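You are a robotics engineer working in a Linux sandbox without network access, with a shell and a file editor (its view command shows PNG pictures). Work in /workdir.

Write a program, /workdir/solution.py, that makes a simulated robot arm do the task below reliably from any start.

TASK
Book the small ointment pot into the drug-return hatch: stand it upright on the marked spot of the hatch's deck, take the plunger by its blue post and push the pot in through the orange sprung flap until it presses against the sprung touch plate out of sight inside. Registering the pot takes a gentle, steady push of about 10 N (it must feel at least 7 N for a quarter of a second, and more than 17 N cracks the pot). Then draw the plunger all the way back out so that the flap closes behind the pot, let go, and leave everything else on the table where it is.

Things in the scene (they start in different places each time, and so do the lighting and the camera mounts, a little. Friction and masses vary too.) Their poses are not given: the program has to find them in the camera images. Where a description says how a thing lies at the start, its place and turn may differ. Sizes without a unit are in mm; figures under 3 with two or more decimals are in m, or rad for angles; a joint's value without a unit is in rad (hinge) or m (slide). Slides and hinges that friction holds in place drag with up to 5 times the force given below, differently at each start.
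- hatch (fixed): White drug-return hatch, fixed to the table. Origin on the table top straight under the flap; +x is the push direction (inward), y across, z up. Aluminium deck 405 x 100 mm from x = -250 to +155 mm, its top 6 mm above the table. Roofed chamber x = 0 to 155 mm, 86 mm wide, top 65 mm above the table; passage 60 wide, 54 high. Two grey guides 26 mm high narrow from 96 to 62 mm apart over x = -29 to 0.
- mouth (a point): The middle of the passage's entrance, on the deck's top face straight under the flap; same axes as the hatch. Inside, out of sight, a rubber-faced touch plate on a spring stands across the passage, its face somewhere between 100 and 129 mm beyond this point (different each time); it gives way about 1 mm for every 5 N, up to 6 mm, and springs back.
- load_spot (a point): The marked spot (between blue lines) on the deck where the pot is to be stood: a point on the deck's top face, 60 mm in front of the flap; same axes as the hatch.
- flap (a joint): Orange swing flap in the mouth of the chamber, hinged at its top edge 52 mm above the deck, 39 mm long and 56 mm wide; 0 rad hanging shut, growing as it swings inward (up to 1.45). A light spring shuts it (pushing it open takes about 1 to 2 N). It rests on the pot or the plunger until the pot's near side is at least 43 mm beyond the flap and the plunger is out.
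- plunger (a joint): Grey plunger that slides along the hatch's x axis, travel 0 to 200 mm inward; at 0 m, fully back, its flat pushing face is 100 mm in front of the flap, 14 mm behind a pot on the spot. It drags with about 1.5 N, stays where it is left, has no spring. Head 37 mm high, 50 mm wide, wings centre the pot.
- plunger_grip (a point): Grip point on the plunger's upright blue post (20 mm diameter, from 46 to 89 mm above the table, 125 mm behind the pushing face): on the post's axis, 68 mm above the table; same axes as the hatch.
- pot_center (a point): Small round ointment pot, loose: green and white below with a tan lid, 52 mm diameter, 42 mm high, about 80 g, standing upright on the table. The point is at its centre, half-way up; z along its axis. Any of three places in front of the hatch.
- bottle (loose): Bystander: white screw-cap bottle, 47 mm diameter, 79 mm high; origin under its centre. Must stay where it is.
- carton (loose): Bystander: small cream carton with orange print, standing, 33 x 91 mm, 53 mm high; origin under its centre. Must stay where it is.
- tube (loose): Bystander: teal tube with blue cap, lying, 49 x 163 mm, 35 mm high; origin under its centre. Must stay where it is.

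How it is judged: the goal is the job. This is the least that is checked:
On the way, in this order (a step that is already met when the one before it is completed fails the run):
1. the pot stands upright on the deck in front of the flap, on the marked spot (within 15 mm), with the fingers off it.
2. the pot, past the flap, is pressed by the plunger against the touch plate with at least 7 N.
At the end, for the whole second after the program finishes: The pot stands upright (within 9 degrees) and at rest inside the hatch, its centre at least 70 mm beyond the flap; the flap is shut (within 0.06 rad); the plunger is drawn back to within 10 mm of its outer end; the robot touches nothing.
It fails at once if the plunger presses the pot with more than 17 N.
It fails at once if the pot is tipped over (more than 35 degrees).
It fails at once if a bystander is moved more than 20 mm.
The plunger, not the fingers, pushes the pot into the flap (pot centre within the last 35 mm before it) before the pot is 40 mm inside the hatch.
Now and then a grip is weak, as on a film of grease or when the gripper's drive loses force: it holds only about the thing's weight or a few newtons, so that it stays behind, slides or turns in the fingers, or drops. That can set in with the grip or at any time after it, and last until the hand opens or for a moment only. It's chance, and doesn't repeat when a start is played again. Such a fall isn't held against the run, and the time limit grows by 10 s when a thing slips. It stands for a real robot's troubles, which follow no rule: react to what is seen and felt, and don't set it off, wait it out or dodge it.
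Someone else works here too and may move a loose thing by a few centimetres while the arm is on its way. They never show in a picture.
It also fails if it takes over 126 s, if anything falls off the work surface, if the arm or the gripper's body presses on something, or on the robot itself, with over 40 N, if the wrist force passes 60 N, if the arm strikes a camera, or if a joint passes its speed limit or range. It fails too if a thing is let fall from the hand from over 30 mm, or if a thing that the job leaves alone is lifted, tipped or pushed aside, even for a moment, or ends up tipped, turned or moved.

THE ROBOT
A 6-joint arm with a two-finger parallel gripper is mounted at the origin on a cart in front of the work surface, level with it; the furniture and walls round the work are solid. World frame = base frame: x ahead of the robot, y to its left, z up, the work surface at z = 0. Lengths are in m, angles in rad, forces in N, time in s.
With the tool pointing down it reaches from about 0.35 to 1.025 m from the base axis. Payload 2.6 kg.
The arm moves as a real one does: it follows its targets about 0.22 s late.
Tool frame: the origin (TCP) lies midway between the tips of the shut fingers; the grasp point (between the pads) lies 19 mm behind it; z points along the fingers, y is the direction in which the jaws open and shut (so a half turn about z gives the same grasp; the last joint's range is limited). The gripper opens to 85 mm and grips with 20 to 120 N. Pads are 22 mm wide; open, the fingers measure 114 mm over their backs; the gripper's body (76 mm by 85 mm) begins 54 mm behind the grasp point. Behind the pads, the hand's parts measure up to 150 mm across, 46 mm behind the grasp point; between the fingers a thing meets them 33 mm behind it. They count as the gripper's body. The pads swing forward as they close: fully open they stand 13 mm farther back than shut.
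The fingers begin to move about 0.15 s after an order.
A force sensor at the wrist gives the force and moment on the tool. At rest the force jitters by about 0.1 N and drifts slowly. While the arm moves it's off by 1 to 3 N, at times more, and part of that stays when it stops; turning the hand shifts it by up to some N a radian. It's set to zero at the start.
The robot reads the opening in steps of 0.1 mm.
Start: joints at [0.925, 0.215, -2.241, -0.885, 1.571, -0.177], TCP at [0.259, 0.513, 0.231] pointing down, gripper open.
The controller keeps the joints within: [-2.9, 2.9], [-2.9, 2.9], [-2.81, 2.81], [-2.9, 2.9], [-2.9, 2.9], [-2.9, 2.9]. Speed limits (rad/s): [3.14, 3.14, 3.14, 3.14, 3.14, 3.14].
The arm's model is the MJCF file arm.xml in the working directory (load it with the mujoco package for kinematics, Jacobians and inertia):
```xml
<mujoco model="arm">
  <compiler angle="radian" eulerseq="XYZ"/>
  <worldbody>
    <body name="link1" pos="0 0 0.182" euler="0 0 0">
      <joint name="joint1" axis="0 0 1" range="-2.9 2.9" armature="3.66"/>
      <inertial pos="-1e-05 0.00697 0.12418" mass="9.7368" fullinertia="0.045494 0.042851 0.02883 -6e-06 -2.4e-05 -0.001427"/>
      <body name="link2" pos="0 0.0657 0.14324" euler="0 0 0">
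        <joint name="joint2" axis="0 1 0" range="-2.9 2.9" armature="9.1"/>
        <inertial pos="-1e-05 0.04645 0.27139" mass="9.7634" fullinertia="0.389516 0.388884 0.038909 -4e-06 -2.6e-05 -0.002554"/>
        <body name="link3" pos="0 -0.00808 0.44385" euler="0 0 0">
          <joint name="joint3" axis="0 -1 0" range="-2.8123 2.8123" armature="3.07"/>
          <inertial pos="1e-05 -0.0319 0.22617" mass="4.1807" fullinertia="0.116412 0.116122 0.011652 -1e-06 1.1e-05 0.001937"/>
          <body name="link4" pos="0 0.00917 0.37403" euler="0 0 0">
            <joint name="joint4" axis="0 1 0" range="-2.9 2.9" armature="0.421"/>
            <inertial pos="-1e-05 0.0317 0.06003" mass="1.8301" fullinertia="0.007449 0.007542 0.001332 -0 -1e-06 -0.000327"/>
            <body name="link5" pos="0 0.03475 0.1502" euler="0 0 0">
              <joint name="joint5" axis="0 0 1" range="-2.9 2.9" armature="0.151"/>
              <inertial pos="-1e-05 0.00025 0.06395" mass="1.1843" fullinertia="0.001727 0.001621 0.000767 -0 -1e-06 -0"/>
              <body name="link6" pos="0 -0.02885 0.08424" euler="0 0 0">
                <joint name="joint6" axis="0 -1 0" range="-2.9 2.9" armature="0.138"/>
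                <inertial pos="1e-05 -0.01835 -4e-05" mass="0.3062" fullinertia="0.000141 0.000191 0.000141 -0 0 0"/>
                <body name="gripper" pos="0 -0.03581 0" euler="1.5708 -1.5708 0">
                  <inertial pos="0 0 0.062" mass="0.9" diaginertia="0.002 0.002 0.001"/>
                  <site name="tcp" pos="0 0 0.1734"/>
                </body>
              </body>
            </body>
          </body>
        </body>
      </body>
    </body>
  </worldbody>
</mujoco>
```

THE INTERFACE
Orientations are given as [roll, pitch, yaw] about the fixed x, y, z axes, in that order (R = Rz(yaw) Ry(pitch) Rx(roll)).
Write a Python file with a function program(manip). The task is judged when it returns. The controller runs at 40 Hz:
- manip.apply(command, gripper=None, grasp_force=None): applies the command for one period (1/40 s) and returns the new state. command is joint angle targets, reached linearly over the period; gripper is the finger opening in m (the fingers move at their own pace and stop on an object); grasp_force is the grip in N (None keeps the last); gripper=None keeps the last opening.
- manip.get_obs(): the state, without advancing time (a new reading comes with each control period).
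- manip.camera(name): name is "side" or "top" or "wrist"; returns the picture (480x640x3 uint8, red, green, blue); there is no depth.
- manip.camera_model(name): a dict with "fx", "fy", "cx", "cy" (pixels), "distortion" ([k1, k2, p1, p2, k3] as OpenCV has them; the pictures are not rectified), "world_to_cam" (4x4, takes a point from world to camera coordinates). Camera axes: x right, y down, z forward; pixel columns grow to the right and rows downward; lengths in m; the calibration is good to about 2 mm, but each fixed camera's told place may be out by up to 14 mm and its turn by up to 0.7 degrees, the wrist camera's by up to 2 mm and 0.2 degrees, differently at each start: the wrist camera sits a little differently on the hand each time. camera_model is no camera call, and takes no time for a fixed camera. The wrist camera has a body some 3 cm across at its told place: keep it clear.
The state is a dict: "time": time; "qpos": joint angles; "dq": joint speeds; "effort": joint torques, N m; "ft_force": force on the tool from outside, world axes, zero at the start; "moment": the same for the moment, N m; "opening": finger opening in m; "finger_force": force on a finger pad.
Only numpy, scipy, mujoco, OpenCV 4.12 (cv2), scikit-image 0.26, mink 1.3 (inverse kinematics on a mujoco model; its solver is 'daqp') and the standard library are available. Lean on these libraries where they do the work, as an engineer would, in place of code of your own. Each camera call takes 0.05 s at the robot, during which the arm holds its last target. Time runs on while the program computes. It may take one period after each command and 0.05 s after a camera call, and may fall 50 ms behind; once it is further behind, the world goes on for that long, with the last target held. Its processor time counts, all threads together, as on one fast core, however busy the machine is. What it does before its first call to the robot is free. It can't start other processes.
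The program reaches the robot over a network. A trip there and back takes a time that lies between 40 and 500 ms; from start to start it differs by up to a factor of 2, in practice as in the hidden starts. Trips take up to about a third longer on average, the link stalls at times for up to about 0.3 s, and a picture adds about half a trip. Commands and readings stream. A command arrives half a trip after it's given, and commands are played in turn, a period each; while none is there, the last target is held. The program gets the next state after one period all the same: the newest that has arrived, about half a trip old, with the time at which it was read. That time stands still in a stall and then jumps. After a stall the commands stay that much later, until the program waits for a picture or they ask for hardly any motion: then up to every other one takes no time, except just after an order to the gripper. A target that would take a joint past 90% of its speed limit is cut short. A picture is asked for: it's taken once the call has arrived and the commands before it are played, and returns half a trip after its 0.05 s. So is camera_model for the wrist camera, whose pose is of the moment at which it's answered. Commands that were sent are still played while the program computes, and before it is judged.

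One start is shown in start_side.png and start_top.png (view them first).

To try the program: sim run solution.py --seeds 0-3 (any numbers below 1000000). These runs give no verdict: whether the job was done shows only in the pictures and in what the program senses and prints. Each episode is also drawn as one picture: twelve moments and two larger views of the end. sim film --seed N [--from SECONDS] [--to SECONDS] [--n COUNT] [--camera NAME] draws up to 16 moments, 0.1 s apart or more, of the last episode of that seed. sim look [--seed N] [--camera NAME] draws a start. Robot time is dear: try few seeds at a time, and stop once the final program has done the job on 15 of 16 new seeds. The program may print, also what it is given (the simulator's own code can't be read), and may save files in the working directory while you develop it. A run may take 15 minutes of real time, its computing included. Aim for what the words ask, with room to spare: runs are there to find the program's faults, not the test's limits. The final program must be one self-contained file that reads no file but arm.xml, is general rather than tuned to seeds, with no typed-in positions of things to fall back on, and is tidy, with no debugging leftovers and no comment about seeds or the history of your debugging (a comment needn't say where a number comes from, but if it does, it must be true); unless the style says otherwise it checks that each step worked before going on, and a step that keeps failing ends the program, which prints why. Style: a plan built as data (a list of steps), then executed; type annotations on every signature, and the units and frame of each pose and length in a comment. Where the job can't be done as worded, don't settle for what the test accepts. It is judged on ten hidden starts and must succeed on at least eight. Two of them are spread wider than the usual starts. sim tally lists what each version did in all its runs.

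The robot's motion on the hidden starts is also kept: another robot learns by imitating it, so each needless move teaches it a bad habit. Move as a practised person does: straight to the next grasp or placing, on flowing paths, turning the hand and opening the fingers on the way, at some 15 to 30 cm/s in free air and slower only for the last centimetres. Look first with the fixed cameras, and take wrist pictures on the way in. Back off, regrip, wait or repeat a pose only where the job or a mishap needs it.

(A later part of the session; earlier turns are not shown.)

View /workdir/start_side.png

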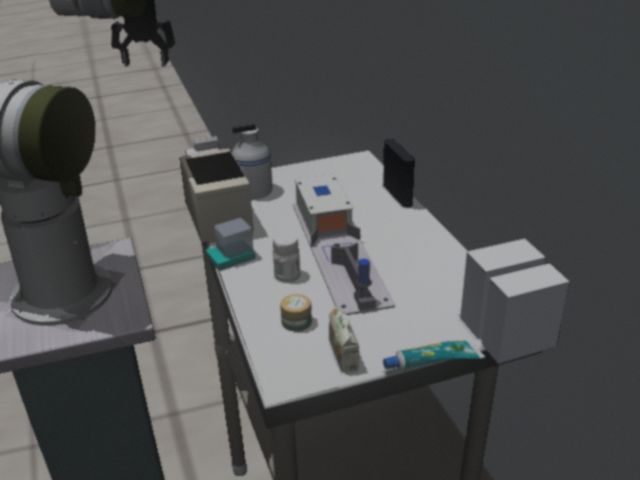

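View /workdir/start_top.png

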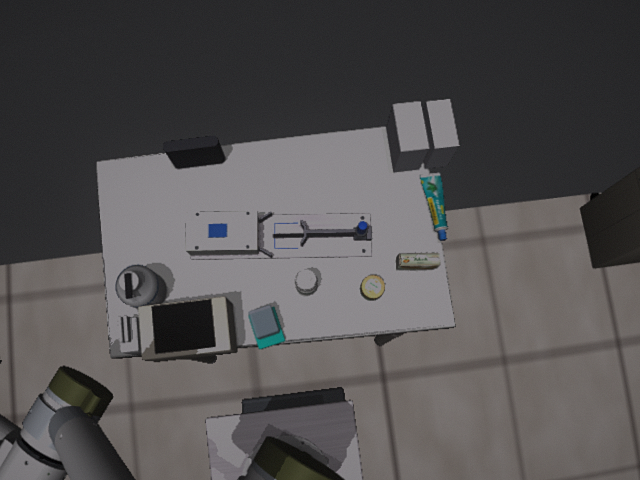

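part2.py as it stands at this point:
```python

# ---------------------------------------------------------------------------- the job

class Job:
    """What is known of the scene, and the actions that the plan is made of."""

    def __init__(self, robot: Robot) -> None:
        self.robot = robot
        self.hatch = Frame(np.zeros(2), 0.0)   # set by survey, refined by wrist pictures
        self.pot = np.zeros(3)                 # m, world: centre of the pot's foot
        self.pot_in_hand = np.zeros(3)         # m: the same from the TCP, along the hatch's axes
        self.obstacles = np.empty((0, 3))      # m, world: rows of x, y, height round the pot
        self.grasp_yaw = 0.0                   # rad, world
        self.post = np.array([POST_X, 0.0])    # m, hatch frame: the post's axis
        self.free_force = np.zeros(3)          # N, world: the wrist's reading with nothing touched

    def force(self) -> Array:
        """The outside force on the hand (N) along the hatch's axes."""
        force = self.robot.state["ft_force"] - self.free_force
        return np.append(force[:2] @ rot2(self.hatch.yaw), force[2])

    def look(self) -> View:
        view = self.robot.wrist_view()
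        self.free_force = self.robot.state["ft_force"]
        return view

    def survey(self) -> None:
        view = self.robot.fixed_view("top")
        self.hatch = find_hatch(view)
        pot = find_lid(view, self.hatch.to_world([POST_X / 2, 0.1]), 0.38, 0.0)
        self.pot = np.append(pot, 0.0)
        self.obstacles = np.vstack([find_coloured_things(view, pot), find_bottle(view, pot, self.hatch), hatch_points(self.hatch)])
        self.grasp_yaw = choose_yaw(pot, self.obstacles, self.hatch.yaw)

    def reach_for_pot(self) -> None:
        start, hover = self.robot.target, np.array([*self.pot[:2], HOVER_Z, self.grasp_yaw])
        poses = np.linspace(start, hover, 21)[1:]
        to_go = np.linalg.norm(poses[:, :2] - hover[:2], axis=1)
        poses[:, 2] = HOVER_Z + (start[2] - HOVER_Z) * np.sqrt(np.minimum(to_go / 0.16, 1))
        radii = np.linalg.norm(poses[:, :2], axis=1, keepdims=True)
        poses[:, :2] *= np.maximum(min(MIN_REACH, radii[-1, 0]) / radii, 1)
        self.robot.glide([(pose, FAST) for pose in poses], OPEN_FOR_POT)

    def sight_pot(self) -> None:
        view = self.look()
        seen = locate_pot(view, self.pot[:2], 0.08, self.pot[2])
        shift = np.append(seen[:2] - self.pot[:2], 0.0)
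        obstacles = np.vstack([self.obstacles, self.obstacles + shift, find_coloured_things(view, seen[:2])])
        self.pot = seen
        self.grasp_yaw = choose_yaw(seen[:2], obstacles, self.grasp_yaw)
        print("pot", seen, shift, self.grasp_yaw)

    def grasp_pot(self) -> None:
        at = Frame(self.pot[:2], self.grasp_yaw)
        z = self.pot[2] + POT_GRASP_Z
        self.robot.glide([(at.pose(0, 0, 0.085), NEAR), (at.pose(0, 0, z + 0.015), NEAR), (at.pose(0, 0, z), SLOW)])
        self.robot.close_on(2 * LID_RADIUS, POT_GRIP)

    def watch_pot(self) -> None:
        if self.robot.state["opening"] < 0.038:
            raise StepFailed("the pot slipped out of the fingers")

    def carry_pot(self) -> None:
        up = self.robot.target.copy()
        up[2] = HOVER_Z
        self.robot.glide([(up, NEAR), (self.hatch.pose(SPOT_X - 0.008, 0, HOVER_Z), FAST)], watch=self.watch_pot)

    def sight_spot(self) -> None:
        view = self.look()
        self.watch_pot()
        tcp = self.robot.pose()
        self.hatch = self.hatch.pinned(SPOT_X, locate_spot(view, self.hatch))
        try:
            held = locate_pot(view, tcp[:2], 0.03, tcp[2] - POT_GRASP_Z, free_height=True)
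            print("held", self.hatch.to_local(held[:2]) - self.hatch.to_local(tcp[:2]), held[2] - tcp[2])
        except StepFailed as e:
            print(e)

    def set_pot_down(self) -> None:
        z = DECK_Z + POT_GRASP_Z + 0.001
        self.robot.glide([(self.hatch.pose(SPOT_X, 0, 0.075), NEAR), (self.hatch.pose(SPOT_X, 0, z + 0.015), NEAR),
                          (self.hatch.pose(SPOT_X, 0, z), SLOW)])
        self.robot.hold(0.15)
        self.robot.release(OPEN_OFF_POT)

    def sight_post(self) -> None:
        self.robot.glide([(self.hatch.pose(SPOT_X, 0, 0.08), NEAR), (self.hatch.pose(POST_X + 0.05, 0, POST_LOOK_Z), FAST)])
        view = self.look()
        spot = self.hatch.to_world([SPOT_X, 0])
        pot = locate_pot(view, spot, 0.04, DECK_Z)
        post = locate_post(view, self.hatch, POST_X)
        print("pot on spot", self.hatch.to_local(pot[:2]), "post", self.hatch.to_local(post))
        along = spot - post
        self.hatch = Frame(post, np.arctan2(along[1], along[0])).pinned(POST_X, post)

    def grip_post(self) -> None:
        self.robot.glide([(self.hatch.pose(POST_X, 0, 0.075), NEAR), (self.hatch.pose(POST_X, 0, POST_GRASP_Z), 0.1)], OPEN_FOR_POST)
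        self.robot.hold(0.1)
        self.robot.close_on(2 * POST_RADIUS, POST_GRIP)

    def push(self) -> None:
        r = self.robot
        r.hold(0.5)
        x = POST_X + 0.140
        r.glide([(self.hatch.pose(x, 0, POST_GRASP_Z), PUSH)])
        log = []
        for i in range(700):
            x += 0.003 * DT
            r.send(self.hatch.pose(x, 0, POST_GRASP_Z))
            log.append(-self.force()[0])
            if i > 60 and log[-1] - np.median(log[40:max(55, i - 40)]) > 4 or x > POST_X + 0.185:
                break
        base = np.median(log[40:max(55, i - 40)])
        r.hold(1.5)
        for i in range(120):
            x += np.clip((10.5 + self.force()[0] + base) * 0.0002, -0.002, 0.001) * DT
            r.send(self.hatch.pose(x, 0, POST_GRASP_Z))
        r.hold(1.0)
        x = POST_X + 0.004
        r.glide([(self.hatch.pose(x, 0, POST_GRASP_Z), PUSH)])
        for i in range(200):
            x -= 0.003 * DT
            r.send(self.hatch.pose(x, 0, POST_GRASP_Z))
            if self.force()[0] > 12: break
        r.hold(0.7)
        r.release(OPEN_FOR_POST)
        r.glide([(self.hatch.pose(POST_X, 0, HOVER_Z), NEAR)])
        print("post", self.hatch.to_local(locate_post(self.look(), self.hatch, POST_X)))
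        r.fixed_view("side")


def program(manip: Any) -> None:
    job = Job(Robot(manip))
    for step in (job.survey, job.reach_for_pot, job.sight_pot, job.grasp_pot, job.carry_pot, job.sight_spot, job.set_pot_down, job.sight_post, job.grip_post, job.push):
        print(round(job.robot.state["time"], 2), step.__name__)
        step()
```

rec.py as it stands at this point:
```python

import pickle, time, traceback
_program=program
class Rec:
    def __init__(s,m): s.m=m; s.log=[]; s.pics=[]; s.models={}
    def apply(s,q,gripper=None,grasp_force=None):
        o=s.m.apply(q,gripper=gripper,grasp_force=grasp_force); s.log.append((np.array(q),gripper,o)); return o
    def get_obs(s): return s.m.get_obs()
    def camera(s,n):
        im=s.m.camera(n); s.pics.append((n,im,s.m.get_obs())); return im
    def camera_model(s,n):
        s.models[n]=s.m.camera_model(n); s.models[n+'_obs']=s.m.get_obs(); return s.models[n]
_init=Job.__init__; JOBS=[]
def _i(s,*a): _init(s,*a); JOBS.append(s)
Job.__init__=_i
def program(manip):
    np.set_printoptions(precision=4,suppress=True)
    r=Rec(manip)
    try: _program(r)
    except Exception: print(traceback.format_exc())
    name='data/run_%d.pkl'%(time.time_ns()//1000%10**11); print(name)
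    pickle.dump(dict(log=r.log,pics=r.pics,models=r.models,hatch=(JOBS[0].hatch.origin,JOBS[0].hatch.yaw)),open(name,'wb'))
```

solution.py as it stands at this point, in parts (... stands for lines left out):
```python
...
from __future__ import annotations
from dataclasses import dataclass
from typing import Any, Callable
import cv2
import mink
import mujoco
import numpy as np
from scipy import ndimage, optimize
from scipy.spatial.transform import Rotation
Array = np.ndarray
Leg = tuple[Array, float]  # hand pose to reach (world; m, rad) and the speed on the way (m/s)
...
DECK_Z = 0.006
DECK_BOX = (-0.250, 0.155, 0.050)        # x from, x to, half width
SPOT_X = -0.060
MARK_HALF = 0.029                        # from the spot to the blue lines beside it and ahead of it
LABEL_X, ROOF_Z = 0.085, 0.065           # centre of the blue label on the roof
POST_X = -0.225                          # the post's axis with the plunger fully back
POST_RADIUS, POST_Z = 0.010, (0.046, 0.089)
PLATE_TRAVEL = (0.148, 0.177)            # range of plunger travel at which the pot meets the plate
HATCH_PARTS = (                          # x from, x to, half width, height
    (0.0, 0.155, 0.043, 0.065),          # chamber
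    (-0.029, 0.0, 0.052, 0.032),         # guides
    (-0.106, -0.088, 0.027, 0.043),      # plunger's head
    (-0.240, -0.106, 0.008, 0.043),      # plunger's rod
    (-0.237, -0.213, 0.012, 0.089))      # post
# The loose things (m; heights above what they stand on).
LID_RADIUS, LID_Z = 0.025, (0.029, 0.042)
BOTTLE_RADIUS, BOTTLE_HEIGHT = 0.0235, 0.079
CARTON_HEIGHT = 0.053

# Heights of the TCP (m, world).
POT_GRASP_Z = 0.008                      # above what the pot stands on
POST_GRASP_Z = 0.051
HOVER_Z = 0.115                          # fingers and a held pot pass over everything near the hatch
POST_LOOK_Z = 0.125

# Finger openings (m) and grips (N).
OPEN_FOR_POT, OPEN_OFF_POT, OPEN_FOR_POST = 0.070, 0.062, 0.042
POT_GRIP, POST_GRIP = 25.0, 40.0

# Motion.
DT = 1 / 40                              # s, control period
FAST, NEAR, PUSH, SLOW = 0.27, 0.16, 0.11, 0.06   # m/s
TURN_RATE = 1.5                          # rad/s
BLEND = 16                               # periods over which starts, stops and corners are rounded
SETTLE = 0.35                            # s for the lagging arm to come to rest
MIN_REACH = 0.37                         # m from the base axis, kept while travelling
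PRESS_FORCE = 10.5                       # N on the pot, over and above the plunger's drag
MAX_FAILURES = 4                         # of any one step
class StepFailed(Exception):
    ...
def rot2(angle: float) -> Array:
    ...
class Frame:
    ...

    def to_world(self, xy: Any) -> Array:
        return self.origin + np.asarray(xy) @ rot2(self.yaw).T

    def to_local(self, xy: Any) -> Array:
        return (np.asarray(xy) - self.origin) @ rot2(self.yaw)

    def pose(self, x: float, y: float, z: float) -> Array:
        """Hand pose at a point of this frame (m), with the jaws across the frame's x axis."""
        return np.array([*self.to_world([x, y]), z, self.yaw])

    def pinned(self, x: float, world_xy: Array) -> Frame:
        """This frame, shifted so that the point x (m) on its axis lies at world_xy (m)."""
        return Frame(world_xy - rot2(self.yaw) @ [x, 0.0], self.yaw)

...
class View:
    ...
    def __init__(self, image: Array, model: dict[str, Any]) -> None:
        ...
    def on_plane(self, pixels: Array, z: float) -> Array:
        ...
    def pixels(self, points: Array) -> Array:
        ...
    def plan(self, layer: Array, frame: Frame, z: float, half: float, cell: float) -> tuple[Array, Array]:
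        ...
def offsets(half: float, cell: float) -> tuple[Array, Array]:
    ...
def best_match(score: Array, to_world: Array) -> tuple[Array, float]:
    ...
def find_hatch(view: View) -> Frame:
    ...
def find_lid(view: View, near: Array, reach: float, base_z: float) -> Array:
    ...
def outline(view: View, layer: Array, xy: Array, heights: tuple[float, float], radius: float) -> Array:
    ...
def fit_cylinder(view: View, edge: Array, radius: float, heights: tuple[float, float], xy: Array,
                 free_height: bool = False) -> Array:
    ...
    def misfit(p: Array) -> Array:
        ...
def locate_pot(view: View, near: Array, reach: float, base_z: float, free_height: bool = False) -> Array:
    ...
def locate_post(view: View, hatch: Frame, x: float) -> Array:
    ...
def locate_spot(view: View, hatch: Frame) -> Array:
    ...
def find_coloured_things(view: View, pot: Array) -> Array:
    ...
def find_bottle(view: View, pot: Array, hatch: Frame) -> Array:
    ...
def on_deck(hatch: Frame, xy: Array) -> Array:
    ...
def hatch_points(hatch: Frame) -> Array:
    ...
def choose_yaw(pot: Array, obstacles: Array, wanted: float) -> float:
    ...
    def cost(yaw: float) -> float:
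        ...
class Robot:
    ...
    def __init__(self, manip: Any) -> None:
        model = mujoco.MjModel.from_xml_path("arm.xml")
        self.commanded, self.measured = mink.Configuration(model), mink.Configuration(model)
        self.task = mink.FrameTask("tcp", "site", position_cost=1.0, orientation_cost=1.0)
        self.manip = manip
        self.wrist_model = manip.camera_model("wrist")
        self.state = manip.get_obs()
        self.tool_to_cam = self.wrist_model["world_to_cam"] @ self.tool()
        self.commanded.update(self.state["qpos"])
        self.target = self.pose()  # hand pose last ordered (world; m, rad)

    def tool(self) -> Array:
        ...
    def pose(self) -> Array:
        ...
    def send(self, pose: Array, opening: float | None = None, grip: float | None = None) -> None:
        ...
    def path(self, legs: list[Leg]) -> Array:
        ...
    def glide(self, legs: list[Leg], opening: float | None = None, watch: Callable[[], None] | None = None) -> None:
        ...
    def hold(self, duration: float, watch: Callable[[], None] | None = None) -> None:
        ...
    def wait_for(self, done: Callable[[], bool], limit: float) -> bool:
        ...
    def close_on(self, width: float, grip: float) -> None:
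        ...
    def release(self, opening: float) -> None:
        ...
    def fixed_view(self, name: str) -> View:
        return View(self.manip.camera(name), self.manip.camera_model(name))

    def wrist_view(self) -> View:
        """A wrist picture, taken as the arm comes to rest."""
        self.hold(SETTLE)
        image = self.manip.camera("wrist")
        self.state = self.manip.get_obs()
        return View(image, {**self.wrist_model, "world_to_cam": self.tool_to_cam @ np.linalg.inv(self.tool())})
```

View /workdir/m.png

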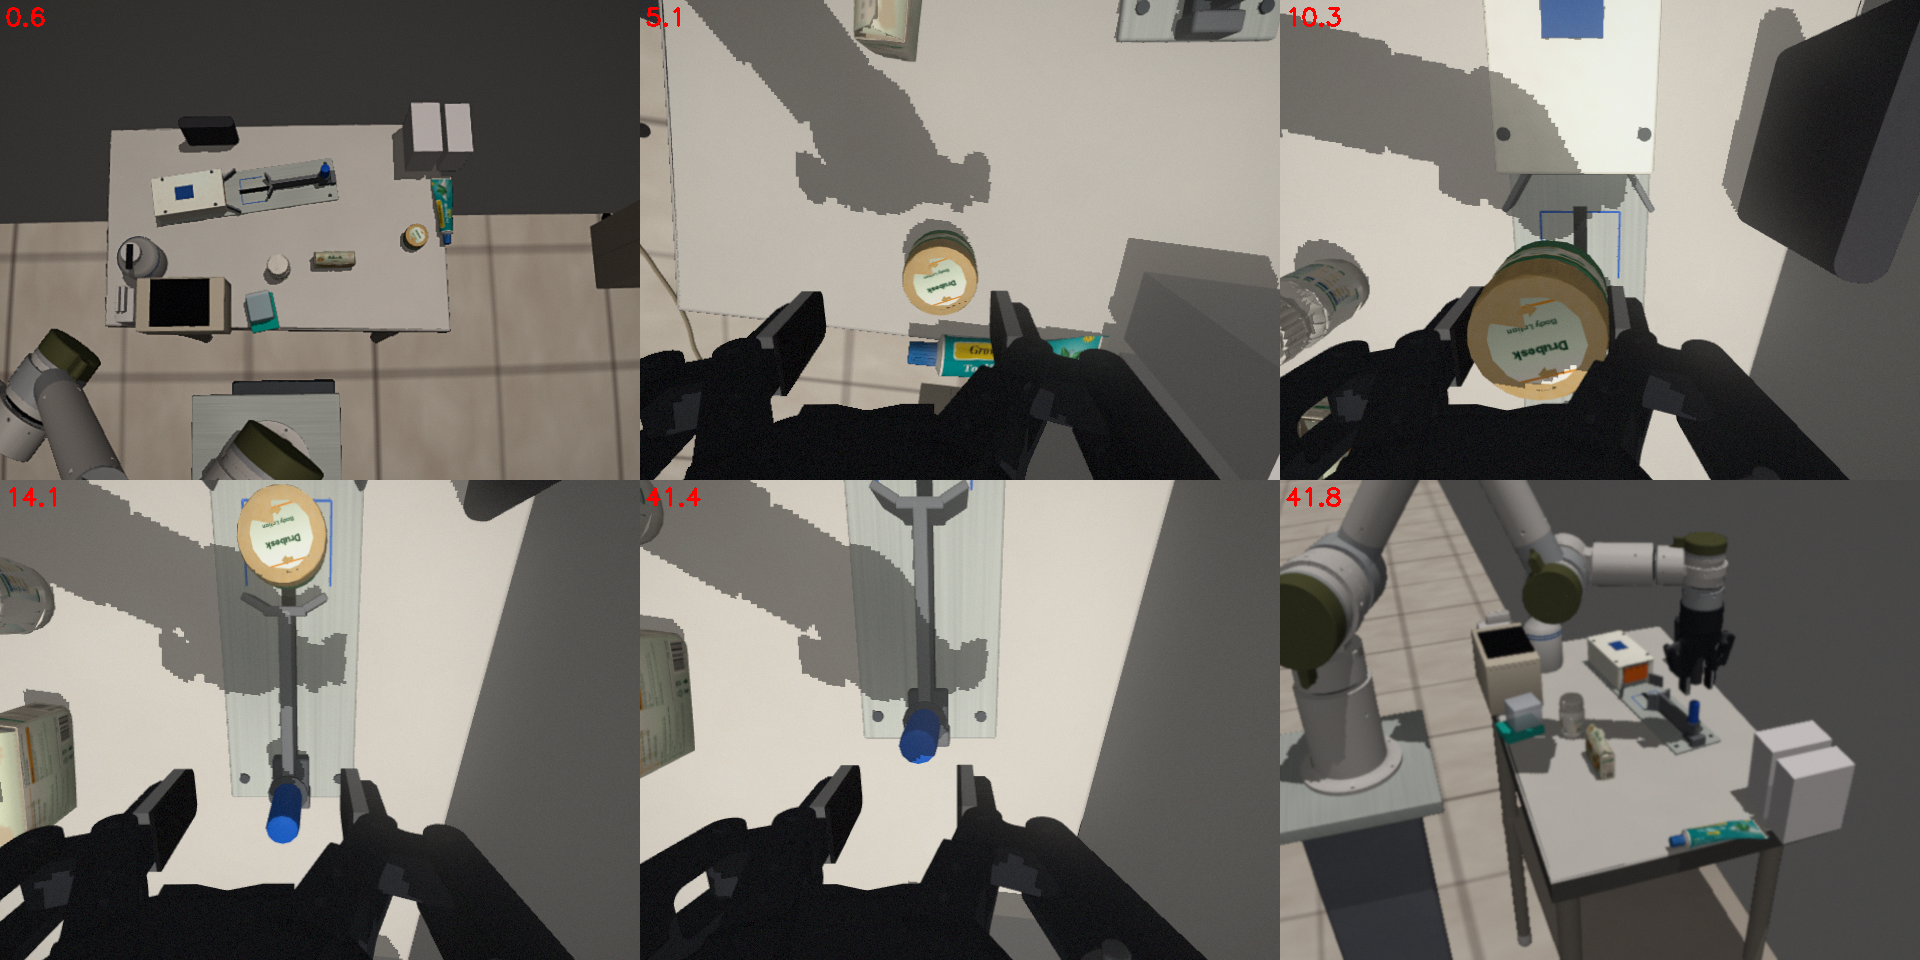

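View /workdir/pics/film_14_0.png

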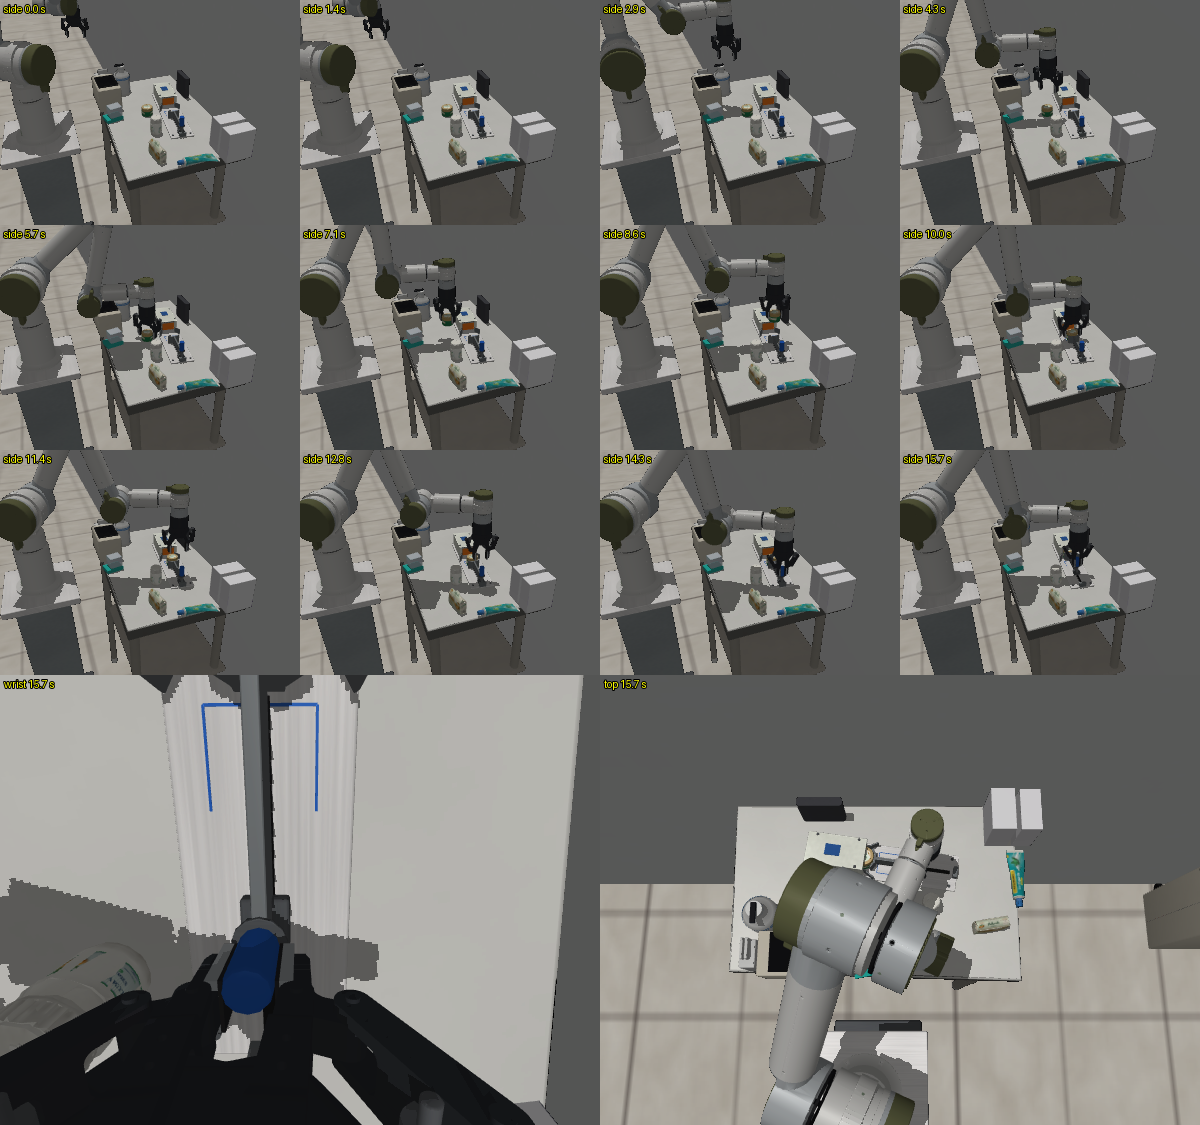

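```bash
cd /workdir; cat > t7.py <<'E'
import sys,pickle,numpy as np,mujoco
np.set_printoptions(precision=2,suppress=True,linewidth=190,floatmode='fixed')
d=pickle.load(open(sys.argv[1],'rb')); m=mujoco.MjModel.from_xml_path('arm.xml'); D=mujoco.MjData(m)
for i,(q,g,s) in enumerate(d['log']):
    t=s['time']
    if (15.6<t<16.9 and i%6==0) or (t>18.5 and i%20==0) or (39.6<t and i%4==0):
        D.qpos[:]=s['qpos']; mujoco.mj_forward(m,D); jp=np.zeros((3,6)); jr=jp.copy(); 
        p=D.site_xpos[0]-D.site_xmat[0].reshape(3,3)[:,2]*0.1734
        mujoco.mj_jac(m,D,jp,jr,p,m.site_bodyid[0])
        print('%.2f'%t,'e mrad',(q-s['qpos'])*1000,'ext',-(jp.T@s['ft_force']+jr.T@s['moment']),'eff',s['effort']-D.qfrc_bias)
print(s['qpos'])
E
python t7.py data/run_18341762523.pkl
```

```text
15.70 e mrad [-0.64  2.97  0.22 -2.91  0.00 -0.17] ext [-0.42 -0.08 -0.06 -0.02 -0.04 -0.01] eff [-8.25 20.16  8.97 -3.92 -0.01 -1.06]
15.88 e mrad [-0.40  1.18 -0.05 -0.49  0.00 -0.02] ext [-0.65 -0.08  0.02 -0.03 -0.06 -0.00] eff [-8.28 22.12  8.99 -3.94 -0.01 -1.06]
16.00 e mrad [-0.51  0.69 -0.82  0.57 -1.10 -0.16] ext [-1.74  1.13 -2.55  0.89 -0.64 -0.09] eff [-9.37 22.50  6.66 -3.53 -0.15 -1.09]
16.16 e mrad [-0.69  0.60 -0.98  0.54 -0.70 -0.15] ext [-1.42  1.24 -1.91  0.70 -0.44 -0.07] eff [-10.46  23.46   4.95  -3.26  -0.37  -1.13]
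16.31 e mrad [-0.48  0.50 -0.96  0.64 -1.21 -0.11] ext [-2.24  2.17 -1.94  0.88 -0.70 -0.05] eff [-10.00  24.16   3.30  -2.90  -0.59  -1.17]
16.47 e mrad [-0.29  0.41 -1.04  0.69 -1.43  0.01] ext [-2.66  2.85 -2.02  1.04 -0.83 -0.04] eff [-10.48  24.77   1.55  -2.46  -0.93  -1.19]
16.59 e mrad [ 6.26 -0.77 -5.69 -2.78 -1.56  6.51] ext [-2.84  3.17 -1.95  1.07 -0.89 -0.04] eff [-10.74  25.19   0.18  -2.07  -1.23  -1.20]
16.77 e mrad [ 26.50  -4.02 -19.36 -13.18  -1.67  26.72] ext [-2.95  3.52 -1.91  1.15 -0.94 -0.04] eff [-10.90  25.47  -0.38  -1.90  -1.35  -1.22]
18.72 e mrad [11.92 -3.09 -4.30  4.19  9.67  8.29] ext [ 4.91 13.91 -1.13  3.39  2.28  0.18] eff [ 13.65  -7.59 -10.07   0.02   0.78   1.26]
19.23 e mrad [11.63 -3.07 -4.14  4.31  9.68  7.77] ext [ 5.06 13.93 -1.04  3.37  2.31  0.20] eff [ 13.76  -7.58 -10.06   0.01   0.79   1.27]
19.71 e mrad [11.66 -3.05 -4.09  4.31  9.68  7.80] ext [ 5.03 13.99 -0.83  3.36  2.31  0.19] eff [13.77 -7.53 -9.98  0.00  0.78  1.27]
20.20 e mrad [11.79 -3.03 -4.07  4.29  9.70  7.92] ext [ 4.79 14.13 -0.80  3.40  2.30  0.21] eff [13.88 -7.50 -9.94  0.01  0.79  1.27]
20.72 e mrad [11.74 -3.01 -4.00  4.31  9.71  7.87] ext [ 5.08 14.14 -0.79  3.37  2.33  0.19] eff [13.88 -7.46 -9.85  0.00  0.79  1.27]
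21.22 e mrad [11.71 -2.99 -3.94  4.31  9.71  7.87] ext [ 5.02 14.20 -0.84  3.39  2.33  0.19] eff [13.81 -7.40 -9.77 -0.01  0.79  1.27]
21.71 e mrad [11.56 -2.92 -3.89  4.14  9.56  7.79] ext [ 4.56 14.40 -0.58  3.42  2.22  0.19] eff [13.54 -7.20 -9.71 -0.25  0.79  1.26]
22.22 e mrad [11.50 -2.91 -3.79  4.24  9.54  7.75] ext [ 4.50 14.25 -0.43  3.32  2.21  0.18] eff [13.53 -7.27 -9.59 -0.12  0.78  1.26]
22.73 e mrad [11.45 -2.96 -3.72  4.41  9.62  7.73] ext [ 4.50 14.50 -0.41  3.34  2.24  0.20] eff [13.55 -7.80 -9.43  0.04  0.79  1.26]
23.21 e mrad [11.57 -2.94 -3.78  4.18  9.62  7.86] ext [ 4.34 15.19 -0.50  3.58  2.22  0.19] eff [13.58 -8.27 -9.57 -0.36  0.79  1.28]
23.69 e mrad [11.65 -2.99 -3.71  4.36  9.66  7.96] ext [ 4.45 15.17 -0.33  3.50  2.26  0.19] eff [13.60 -8.74 -9.46 -0.18  0.79  1.28]
24.22 e mrad [11.50 -3.03 -3.61  4.54  9.70  7.83] ext [ 4.38 15.42 -0.07  3.52  2.28  0.21] eff [13.58 -9.24 -9.34 -0.04  0.79  1.28]
24.68 e mrad [11.60 -2.77 -3.60  4.04  9.55  7.92] ext [ 4.37 14.67 -0.22  3.38  2.20  0.19] eff [13.50 -6.86 -9.30 -0.39  0.78  1.26]
25.22 e mrad [11.51 -2.79 -3.50  4.20  9.58  7.85] ext [ 4.28 14.68 -0.09  3.33  2.21  0.18] eff [13.48 -7.08 -9.18 -0.22  0.79  1.27]
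25.72 e mrad [11.53 -2.84 -3.42  4.39  9.62  7.89] ext [ 4.29 14.64  0.11  3.25  2.24  0.20] eff [13.51 -7.51 -9.03 -0.03  0.79  1.27]
26.22 e mrad [11.49 -2.80 -3.44  4.19  9.64  7.87] ext [ 4.46 15.22  0.08  3.43  2.26  0.20] eff [13.49 -7.95 -9.12 -0.38  0.78  1.27]
26.71 e mrad [11.62 -2.86 -3.38  4.39  9.67  8.02] ext [ 4.62 15.39  0.30  3.43  2.30  0.21] eff [13.48 -8.34 -8.99 -0.16  0.78  1.28]
27.20 e mrad [11.94 -2.93 -3.35  4.59  9.90  8.28] ext [ 4.92 15.42  0.25  3.40  2.41  0.22] eff [13.93 -8.71 -8.94  0.08  0.79  1.30]
27.72 e mrad [12.51 -3.00 -3.57  4.65 11.91  8.05] ext [ 6.27 15.13 -0.03  3.44  2.94  0.24] eff [15.34 -9.16 -9.38  0.30  1.21  1.32]
28.21 e mrad [12.28 -3.05 -3.63  4.79 13.62  7.09] ext [ 7.45 15.35 -0.79  3.69  3.36  0.26] eff [16.66 -9.54 -9.76 -0.05  1.57  1.33]
28.71 e mrad [11.39 -3.12 -3.48  5.23 14.64  5.74] ext [ 8.35 14.84 -0.73  3.55  3.63  0.27] eff [17.37 -9.70 -9.82  0.30  1.76  1.35]
29.21 e mrad [11.39 -3.11 -3.48  5.23 14.64  5.71] ext [ 8.39 14.99 -0.87  3.62  3.63  0.26] eff [17.38 -9.69 -9.84  0.30  1.76  1.34]
29.72 e mrad [11.66 -3.12 -3.53  5.20 14.64  5.98] ext [ 8.33 14.99 -0.84  3.61  3.64  0.27] eff [17.38 -9.70 -9.84  0.30  1.76  1.35]
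30.21 e mrad [12.28 -3.14 -3.62  5.13 14.64  6.59] ext [ 8.33 14.84 -0.74  3.55  3.63  0.26] eff [18.47 -9.75 -9.98  0.26  1.77  1.46]
30.70 e mrad [12.33 -3.15 -3.69  5.07 15.05  6.53] ext [ 8.64 14.88 -0.77  3.57  3.82  0.25] eff [ 17.97  -9.84 -10.23   0.19   1.76   1.45]
31.22 e mrad [12.40 -3.16 -3.78  5.02 15.68  6.47] ext [ 9.01 15.13 -0.92  3.68  3.92  0.25] eff [ 18.28  -9.93 -10.48   0.11   1.96   1.46]
31.71 e mrad [12.49 -3.17 -3.83  4.97 15.92  6.34] ext [ 9.37 14.93 -0.76  3.59  4.05  0.27] eff [ 18.57 -10.00 -10.67   0.06   1.95   1.44]
32.22 e mrad [12.52 -3.18 -3.89  4.94 16.44  6.17] ext [ 9.57 15.10 -0.77  3.67  4.10  0.29] eff [ 18.72 -10.05 -10.83   0.01   2.12   1.39]
32.72 e mrad [12.49 -3.18 -3.91  4.93 16.59  6.29] ext [ 9.68 15.12 -0.75  3.68  4.17  0.27] eff [ 18.95 -10.10 -10.97  -0.03   2.13   1.51]
33.22 e mrad [12.39 -3.18 -3.90  4.92 16.67  5.83] ext [ 9.82 15.11 -0.72  3.66  4.21  0.30] eff [ 19.02 -10.11 -11.02  -0.05   2.14   1.38]
33.72 e mrad [ 1.56 -2.87 -2.22  6.30 16.68 -5.00] ext [ 9.92 15.14 -0.84  3.68  4.23  0.30] eff [ 19.03 -10.12 -11.03  -0.05   2.13   1.37]
34.21 e mrad [-81.52   1.14  19.12  23.16  10.39 -84.77] ext [ 1.38 15.22  0.43  3.35  0.93  0.17] eff [-8.77 -6.86 -3.06  1.96  2.13 -0.96]
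34.73 e mrad [-90.24   6.36  38.32  37.11   0.12 -89.12] ext [-4.03  4.89 -2.03  1.49 -1.58 -0.08] eff [-12.67  17.37   7.47   5.42  -0.12  -1.19]
35.22 e mrad [-83.04  10.74  49.76  43.18  -1.30 -81.52] ext [-4.88  1.37 -1.94  0.65 -1.96 -0.12] eff [-13.74  23.73   7.80   4.46  -0.40  -1.24]
35.68 e mrad [-17.03   2.23  12.21  14.48  -1.32 -16.09] ext [-5.31  2.01 -2.55  0.92 -2.00 -0.10] eff [-10.88  23.11   6.06   4.47  -0.41  -1.13]
36.20 e mrad [-5.32  0.36  4.19  8.31 -1.44 -3.80] ext [-5.60  1.72 -2.18  0.82 -2.07 -0.13] eff [-13.43  23.77   6.86   4.59  -0.41  -1.19]
36.67 e mrad [-5.40  0.38  4.25  8.34 -1.43 -3.82] ext [-5.55  1.83 -2.38  0.87 -2.06 -0.14] eff [-13.46  23.83   6.90   4.59  -0.40  -1.19]
37.20 e mrad [-5.29  0.36  4.18  8.29 -1.43 -3.70] ext [-5.58  1.77 -2.47  0.86 -2.06 -0.15] eff [-13.50  23.86   6.92   4.60  -0.41  -1.20]
37.70 e mrad [-5.25  0.36  4.17  8.28 -1.43 -3.64] ext [-5.67  1.86 -2.37  0.87 -2.07 -0.13] eff [-13.46  23.86   6.89   4.60  -0.41  -1.19]
38.22 e mrad [-5.98  0.63  4.79  8.11 -2.95 -3.63] ext [-7.21  2.55 -1.11  0.62 -2.46 -0.14] eff [-14.95  24.72   8.01   4.50  -0.75  -1.20]
38.70 e mrad [-6.76  0.97  5.42  7.62 -4.99 -3.22] ext [-9.06  3.74  0.41  0.36 -2.97 -0.15] eff [-16.98  25.90   9.57   4.37  -1.17  -1.21]
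39.23 e mrad [-6.17  1.03  5.00  6.51 -6.60 -1.61] ext [-10.57   4.76   1.50   0.19  -3.39  -0.15] eff [-18.47  26.80  10.77   4.23  -1.50  -1.20]
39.62 e mrad [-6.16  1.04  4.99  6.47 -6.63 -1.55] ext [-10.51   4.60   1.64   0.12  -3.38  -0.15] eff [-18.48  26.83  10.80   4.23  -1.50  -1.21]
39.72 e mrad [-6.16  1.04  4.99  6.47 -6.62 -1.55] ext [-10.54   4.66   1.65   0.14  -3.38  -0.15] eff [-18.49  26.82  10.81   4.23  -1.50  -1.20]
39.81 e mrad [-3.29 -0.10  4.10  6.11  0.63 -0.81] ext [-0.45  0.40 -0.44  0.18  0.04 -0.01] eff [-10.93  23.30   8.52   3.93  -1.23  -1.01]
39.85 e mrad [ 0.07 -4.84  3.41  9.38  1.22 -0.60] ext [ 0.84  0.01  0.05 -0.00  0.25 -0.00] eff [-2.30 20.46  9.54  3.92 -0.96 -1.06]
40.02 e mrad [  1.44 -25.60  -1.18  24.78   0.86   0.67] ext [-0.39 -0.11 -0.10 -0.03 -0.02 -0.01] eff [-7.04 20.68  8.74  3.93 -0.79 -1.07]
40.11 e mrad [  2.92 -62.29  -5.16  57.35   0.72   2.81] ext [-0.69  0.22 -0.22  0.10 -0.10 -0.01] eff [-8.41 19.58  8.92  3.96 -0.68 -1.02]
40.17 e mrad [   5.10 -102.95   -7.38   95.62    0.78    4.75] ext [-0.67  0.26 -0.24  0.10 -0.07 -0.01] eff [-8.42 18.94  8.91  3.94 -0.60 -1.03]
40.33 e mrad [   6.78 -138.94   -8.00  130.62    0.76    6.50] ext [-0.75  0.04 -0.07  0.02 -0.08  0.00] eff [-8.27 12.51  8.86  4.04 -0.41 -1.05]
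40.41 e mrad [   7.77 -158.81   -7.49  149.15    0.76    7.48] ext [-0.60  0.50 -0.42  0.20 -0.07 -0.00] eff [ -7.10 -21.11   7.56   4.33  -0.31  -1.00]
40.52 e mrad [   8.23 -156.97   -6.52  141.13    0.81    7.68] ext [-0.75 -1.52  0.95 -0.60 -0.06 -0.02] eff [ -3.07 -48.41   1.29   3.32  -0.17  -0.71]
40.60 e mrad [   7.97 -136.18   -7.02  124.99    0.74    7.68] ext [-0.82 -0.28 -0.09 -0.07 -0.11 -0.01] eff [  2.27 -40.66  -6.45   4.39  -0.07  -0.20]
40.72 e mrad [  8.07 -94.50  -6.20  90.75   0.79   7.68] ext [-0.68 -0.04 -0.22  0.02 -0.07 -0.01] eff [  9.09 -28.46  -9.62   4.52  -0.04   0.61]
40.82 e mrad [  7.38 -57.91  -4.71  57.34   0.79   7.67] ext [-0.55  0.50 -0.43  0.20 -0.05 -0.01] eff [  8.65 -20.75  -9.00   4.11  -0.04   1.25]
[-0.39  0.62 -2.13 -1.19  1.57 -2.09]
```

```bash
cd /workdir; python - <<'E'
s=open('part1.py').read()
s=s.replace('''    def pose(self, x: float, y: float, z: float) -> Array:
        """Hand pose at a point of this frame (m), with the jaws across the frame's x axis."""
        return np.array([*self.to_world([x, y]), z, self.yaw])''','''    def pose(self, x: float, y: float, z: float, turn: float = 0.0) -> Array:
        """Hand pose at a point of this frame (m); unturned (rad), the jaws are across the frame's x axis."""
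        return np.array([*self.to_world([x, y]), z, self.yaw + turn])''')
s=s.replace("POST_GRASP_Z = 0.051","POST_GRASP_Z = 0.054").replace("POST_LOOK_Z = 0.125","POST_LOOK_Z = 0.135")
s=s.replace("0.070, 0.062, 0.042","0.070, 0.062, 0.034").replace("POT_GRIP, POST_GRIP = 25.0, 40.0","POT_GRIP, POST_GRIP = 25.0, 20.0\nJAWS_ALONG = -np.pi / 2                  # rad: turn of the hand that puts one pad behind the post, one ahead")
s=s.replace('''        return View(self.manip.camera(name), self.manip.camera_model(name))
''','''        asked = self.state["time"]
        image = self.manip.camera(name)
        self.state = self.manip.get_obs()
        self.trips.append((self.state["time"] - asked - 0.05) / 1.5)
        return View(image, self.manip.camera_model(name))
''').replace('''        self.hold(SETTLE)
        image = self.manip.camera("wrist")
        self.state = self.manip.get_obs()
''','''        self.hold(SETTLE)
        asked = self.state["time"]
        image = self.manip.camera("wrist")
        self.state = self.manip.get_obs()
        self.trips.append((self.state["time"] - asked - 0.05) / 1.5)
''').replace("        self.manip = manip\n","        self.manip = manip\n        self.trips: list[float] = []\n")
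open('part1.py','w').write(s)
s=open('part2.py').read()
a=s.index("    def sight_post"); b=s.index("def program")
s=s[:a]+'''    def sight_post(self) -> None:
        self.robot.glide([(self.hatch.pose(SPOT_X, 0, 0.075), NEAR), (self.hatch.pose(POST_X, 0, POST_LOOK_Z, JAWS_ALONG), FAST)])
        view = self.look()
        spot = self.hatch.to_world([SPOT_X, 0])
        pot = locate_pot(view, spot, 0.04, DECK_Z)
        post = locate_post(view, self.hatch, POST_X)
        print("pot on spot", self.hatch.to_local(pot[:2]), "post", self.hatch.to_local(post), self.robot.trips)
        self.hatch = self.hatch.pinned(POST_X, post)

    def grip_post(self) -> None:
        self.robot.glide([(self.hatch.pose(POST_X, 0, 0.10, JAWS_ALONG), NEAR), (self.hatch.pose(POST_X, 0, POST_GRASP_Z, JAWS_ALONG), 0.12)], OPEN_FOR_POST)
        self.robot.hold(0.15)
        for w in (0.021,0.0203,0.020,0.0197,0.0194,0.019):
            self.robot.send(self.robot.target, w, 20.); self.robot.hold(0.3)
        self.robot.close_on(2 * POST_RADIUS, POST_GRIP)
        self.give = np.zeros(2)

    def travel(self) -> float:
        return self.hatch.to_local(self.robot.pose()[:2])[0] - POST_X

    def slide(self, travel: float) -> None:
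        side = self.force()[1:]
        self.give = np.clip(self.give + 0.00006 * DT * (side - np.clip(side, -2, 2)), -0.004, 0.004)
        self.robot.send(self.hatch.pose(POST_X + travel, self.give[0], POST_GRASP_Z + self.give[1], JAWS_ALONG))

    def stroke(self, sense, free_to, limit, aim, enough, dwell):
        r = self.robot
        start = self.hatch.to_local(r.target[:2])[0] - POST_X
        path = list(r.path([(self.hatch.pose(POST_X + free_to - sense * 0.003, 0, POST_GRASP_Z, JAWS_ALONG), PUSH)]))
        path = [self.hatch.to_local(p[:2])[0] - POST_X for p in path]
        delay = 1.15 * np.median(r.trips) + 0.22
        orders, places, forces = [], [], []
        epoch, drag, load, since = -np.inf, 0.0, 0.0, None
        for tick in range(1200):
            now, place = r.state["time"], sense * self.travel()
            epoch = max(epoch, now - tick * DT)
            places.append(place); forces.append(-sense * self.force()[0])
            clear = max(place - 0.002, min(place, sense * free_to))
            if load < 2.5 or place < sense * free_to:
                sel = [f for p, f in zip(places, forces) if clear - 0.006 < p <= clear]
                drag = np.median(sel) if sel else drag
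            load = np.mean(forces[-3:]) - drag if place > sense * free_to else 0.0
            if tick < len(path):
                order = sense * path[tick]
            else:
                felt = orders[int(np.clip((now - epoch - delay) / DT, 0, tick - 1))]
                order = orders[-1] + np.clip(max(felt, sense * path[-1] - 0.001) + (aim - load) / 2800 - orders[-1], -0.012 * DT, 0.009 * DT)
            orders.append(order)
            self.slide(sense * order)
            since = (since or now) if load > enough else None
            if since and now - since >= dwell:
                print("drag", drag, "load", load, "at", place, order, self.give); return
            if place > sense * limit: raise StepFailed("nothing felt")

    def push(self) -> None:
        r = self.robot
        self.stroke(1, 0.145, 0.186, 11.0, 9.3, 0.35)
        print(r.state["time"])
        self.stroke(-1, 0.003, -0.006, 12.0, 3.0, 0.0)
        print(r.state["time"])
        r.target = np.append(r.pose()[:3], r.target[3])
        r.release(OPEN_FOR_POST)
        r.glide([(self.hatch.pose(POST_X, 0, HOVER_Z, JAWS_ALONG), NEAR)])
        print("post", self.hatch.to_local(locate_post(self.look(), self.hatch, POST_X)))
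        r.fixed_view("side")


'''+s[b:]
open('part2.py','w').write(s)
E
sed -i 's/except Exception: print/except BaseException: print/' rec.py
cat part1.py part2.py rec.py > dev.py; sim run dev.py --seeds 0-2
```

```text
seed 0: ran (32.77 s, 0.07 s of it while the program computed)
  peaks (forces smoothed over 0.04 s; joint_speed as a share of its limit): {'wrist_N': 36.6, 'joint_speed': 0.45}
  printed:
    0.15 survey
    0.64 reach_for_pot
    3.23 sight_pot
    pot [ 0.4856 -0.0145  0.    ] [-0.0072 -0.0001  0.    ] 0.7179751397683368
    4.07 grasp_pot
    5.87 carry_pot
    7.36 sight_spot
    held [ 0.0006 -0.0017] -0.007162008639495135
    8.18 set_pot_down
    9.92 sight_post
    pot on spot [-0.0626 -0.0002] post [-0.2222  0.0032] [0.2944666666666667, 0.27779999999999994, 0.3110666666666663, 0.28886666666666655]
    12.53 grip_post
    15.57 push
    drag 5.920090643909159 load 9.963263534003366 at 0.17694311005499197 0.18280909989852168 [-0.0002  0.0025]
    24.7333
    drag 4.89220388646576 load 4.15021453941935 at -0.0026258220028870516 0.006690255971104495 [-0.0017  0.001 ]
    28.7083
    post [-0.2249 -0.0016]
    data/run_18682959412.pkl
seed 1: ran (32.64 s, 0.05 s of it while the program computed)
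  peaks (forces smoothed over 0.04 s; joint_speed as a share of its limit): {'wrist_N': 33.28, 'joint_speed': 0.4}
  printed:
    0.15 survey
    0.62 reach_for_pot
    4.24 sight_pot
    pot [ 0.4843 -0.3351  0.    ] [ 0.0124 -0.0217  0.    ] 1.7907670142678713
    5.08 grasp_pot
    7.0 carry_pot
    9.44 sight_spot
    held [0.0014 0.0002] -0.007296108355438244
    10.3 set_pot_down
    12.09 sight_post
    pot on spot [-0.0591 -0.0011] post [-0.2204  0.0021] [0.2833333333333333, 0.3, 0.2944666666666677, 0.26113333333333394]
    14.67 grip_post
    17.79 push
    drag 6.599309980185568 load 9.781693786768395 at 0.15952446979535573 0.1648460651962602 [-0.0001  0.0032]
    24.0333
    drag 5.888308879023327 load 3.1023351040548732 at 0.0005346382158412932 0.013298028189827806 [-0.0012  0.0027]
    28.6833
    post [-0.2245  0.0008]
    data/run_18682137822.pkl
seed 2: ran (37.31 s)
  peaks (forces smoothed over 0.04 s; joint_speed as a share of its limit): {'wrist_N': 32.0, 'joint_speed': 0.4}; upsets: ['pot was moved 19 mm at 4.6 s']
  printed:
    0.2 survey
    0.84 reach_for_pot
    4.4 sight_pot
    pot [ 0.3503 -0.2905  0.    ] [ 0.006  -0.0133  0.    ] 0.31029601818554703
    5.4 grasp_pot
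    7.38 carry_pot
    9.73 sight_spot
    held [-0.0001 -0.0015] -0.007769499296946467
    10.81 set_pot_down
    12.68 sight_post
    pot on spot [-0.0616 -0.0011] post [-0.224   0.0023] [0.3944666666666666, 0.4055333333333337, 0.4221999999999994, 0.39446666666666674]
    15.44 grip_post
    18.56 push
    drag 4.962170876841258 load 9.818997583346933 at 0.17048686061435536 0.17709839631069035 [-0.0014  0.0024]
    28.4667
    drag 3.6953852114908203 load 3.7382517391185512 at -0.0022984052072253236 0.00687205295031477 [-0.0025  0.0016]
    32.6833
    post [-0.2253  0.001 ]
    data/run_18689652794.pkl
seed 0 drawn, picture: /workdir/pics/film_17_0.png
seed 1 drawn, picture: /workdir/pics/film_17_1.png
seed 2 drawn, picture: /workdir/pics/film_17_2.png
3 run
```

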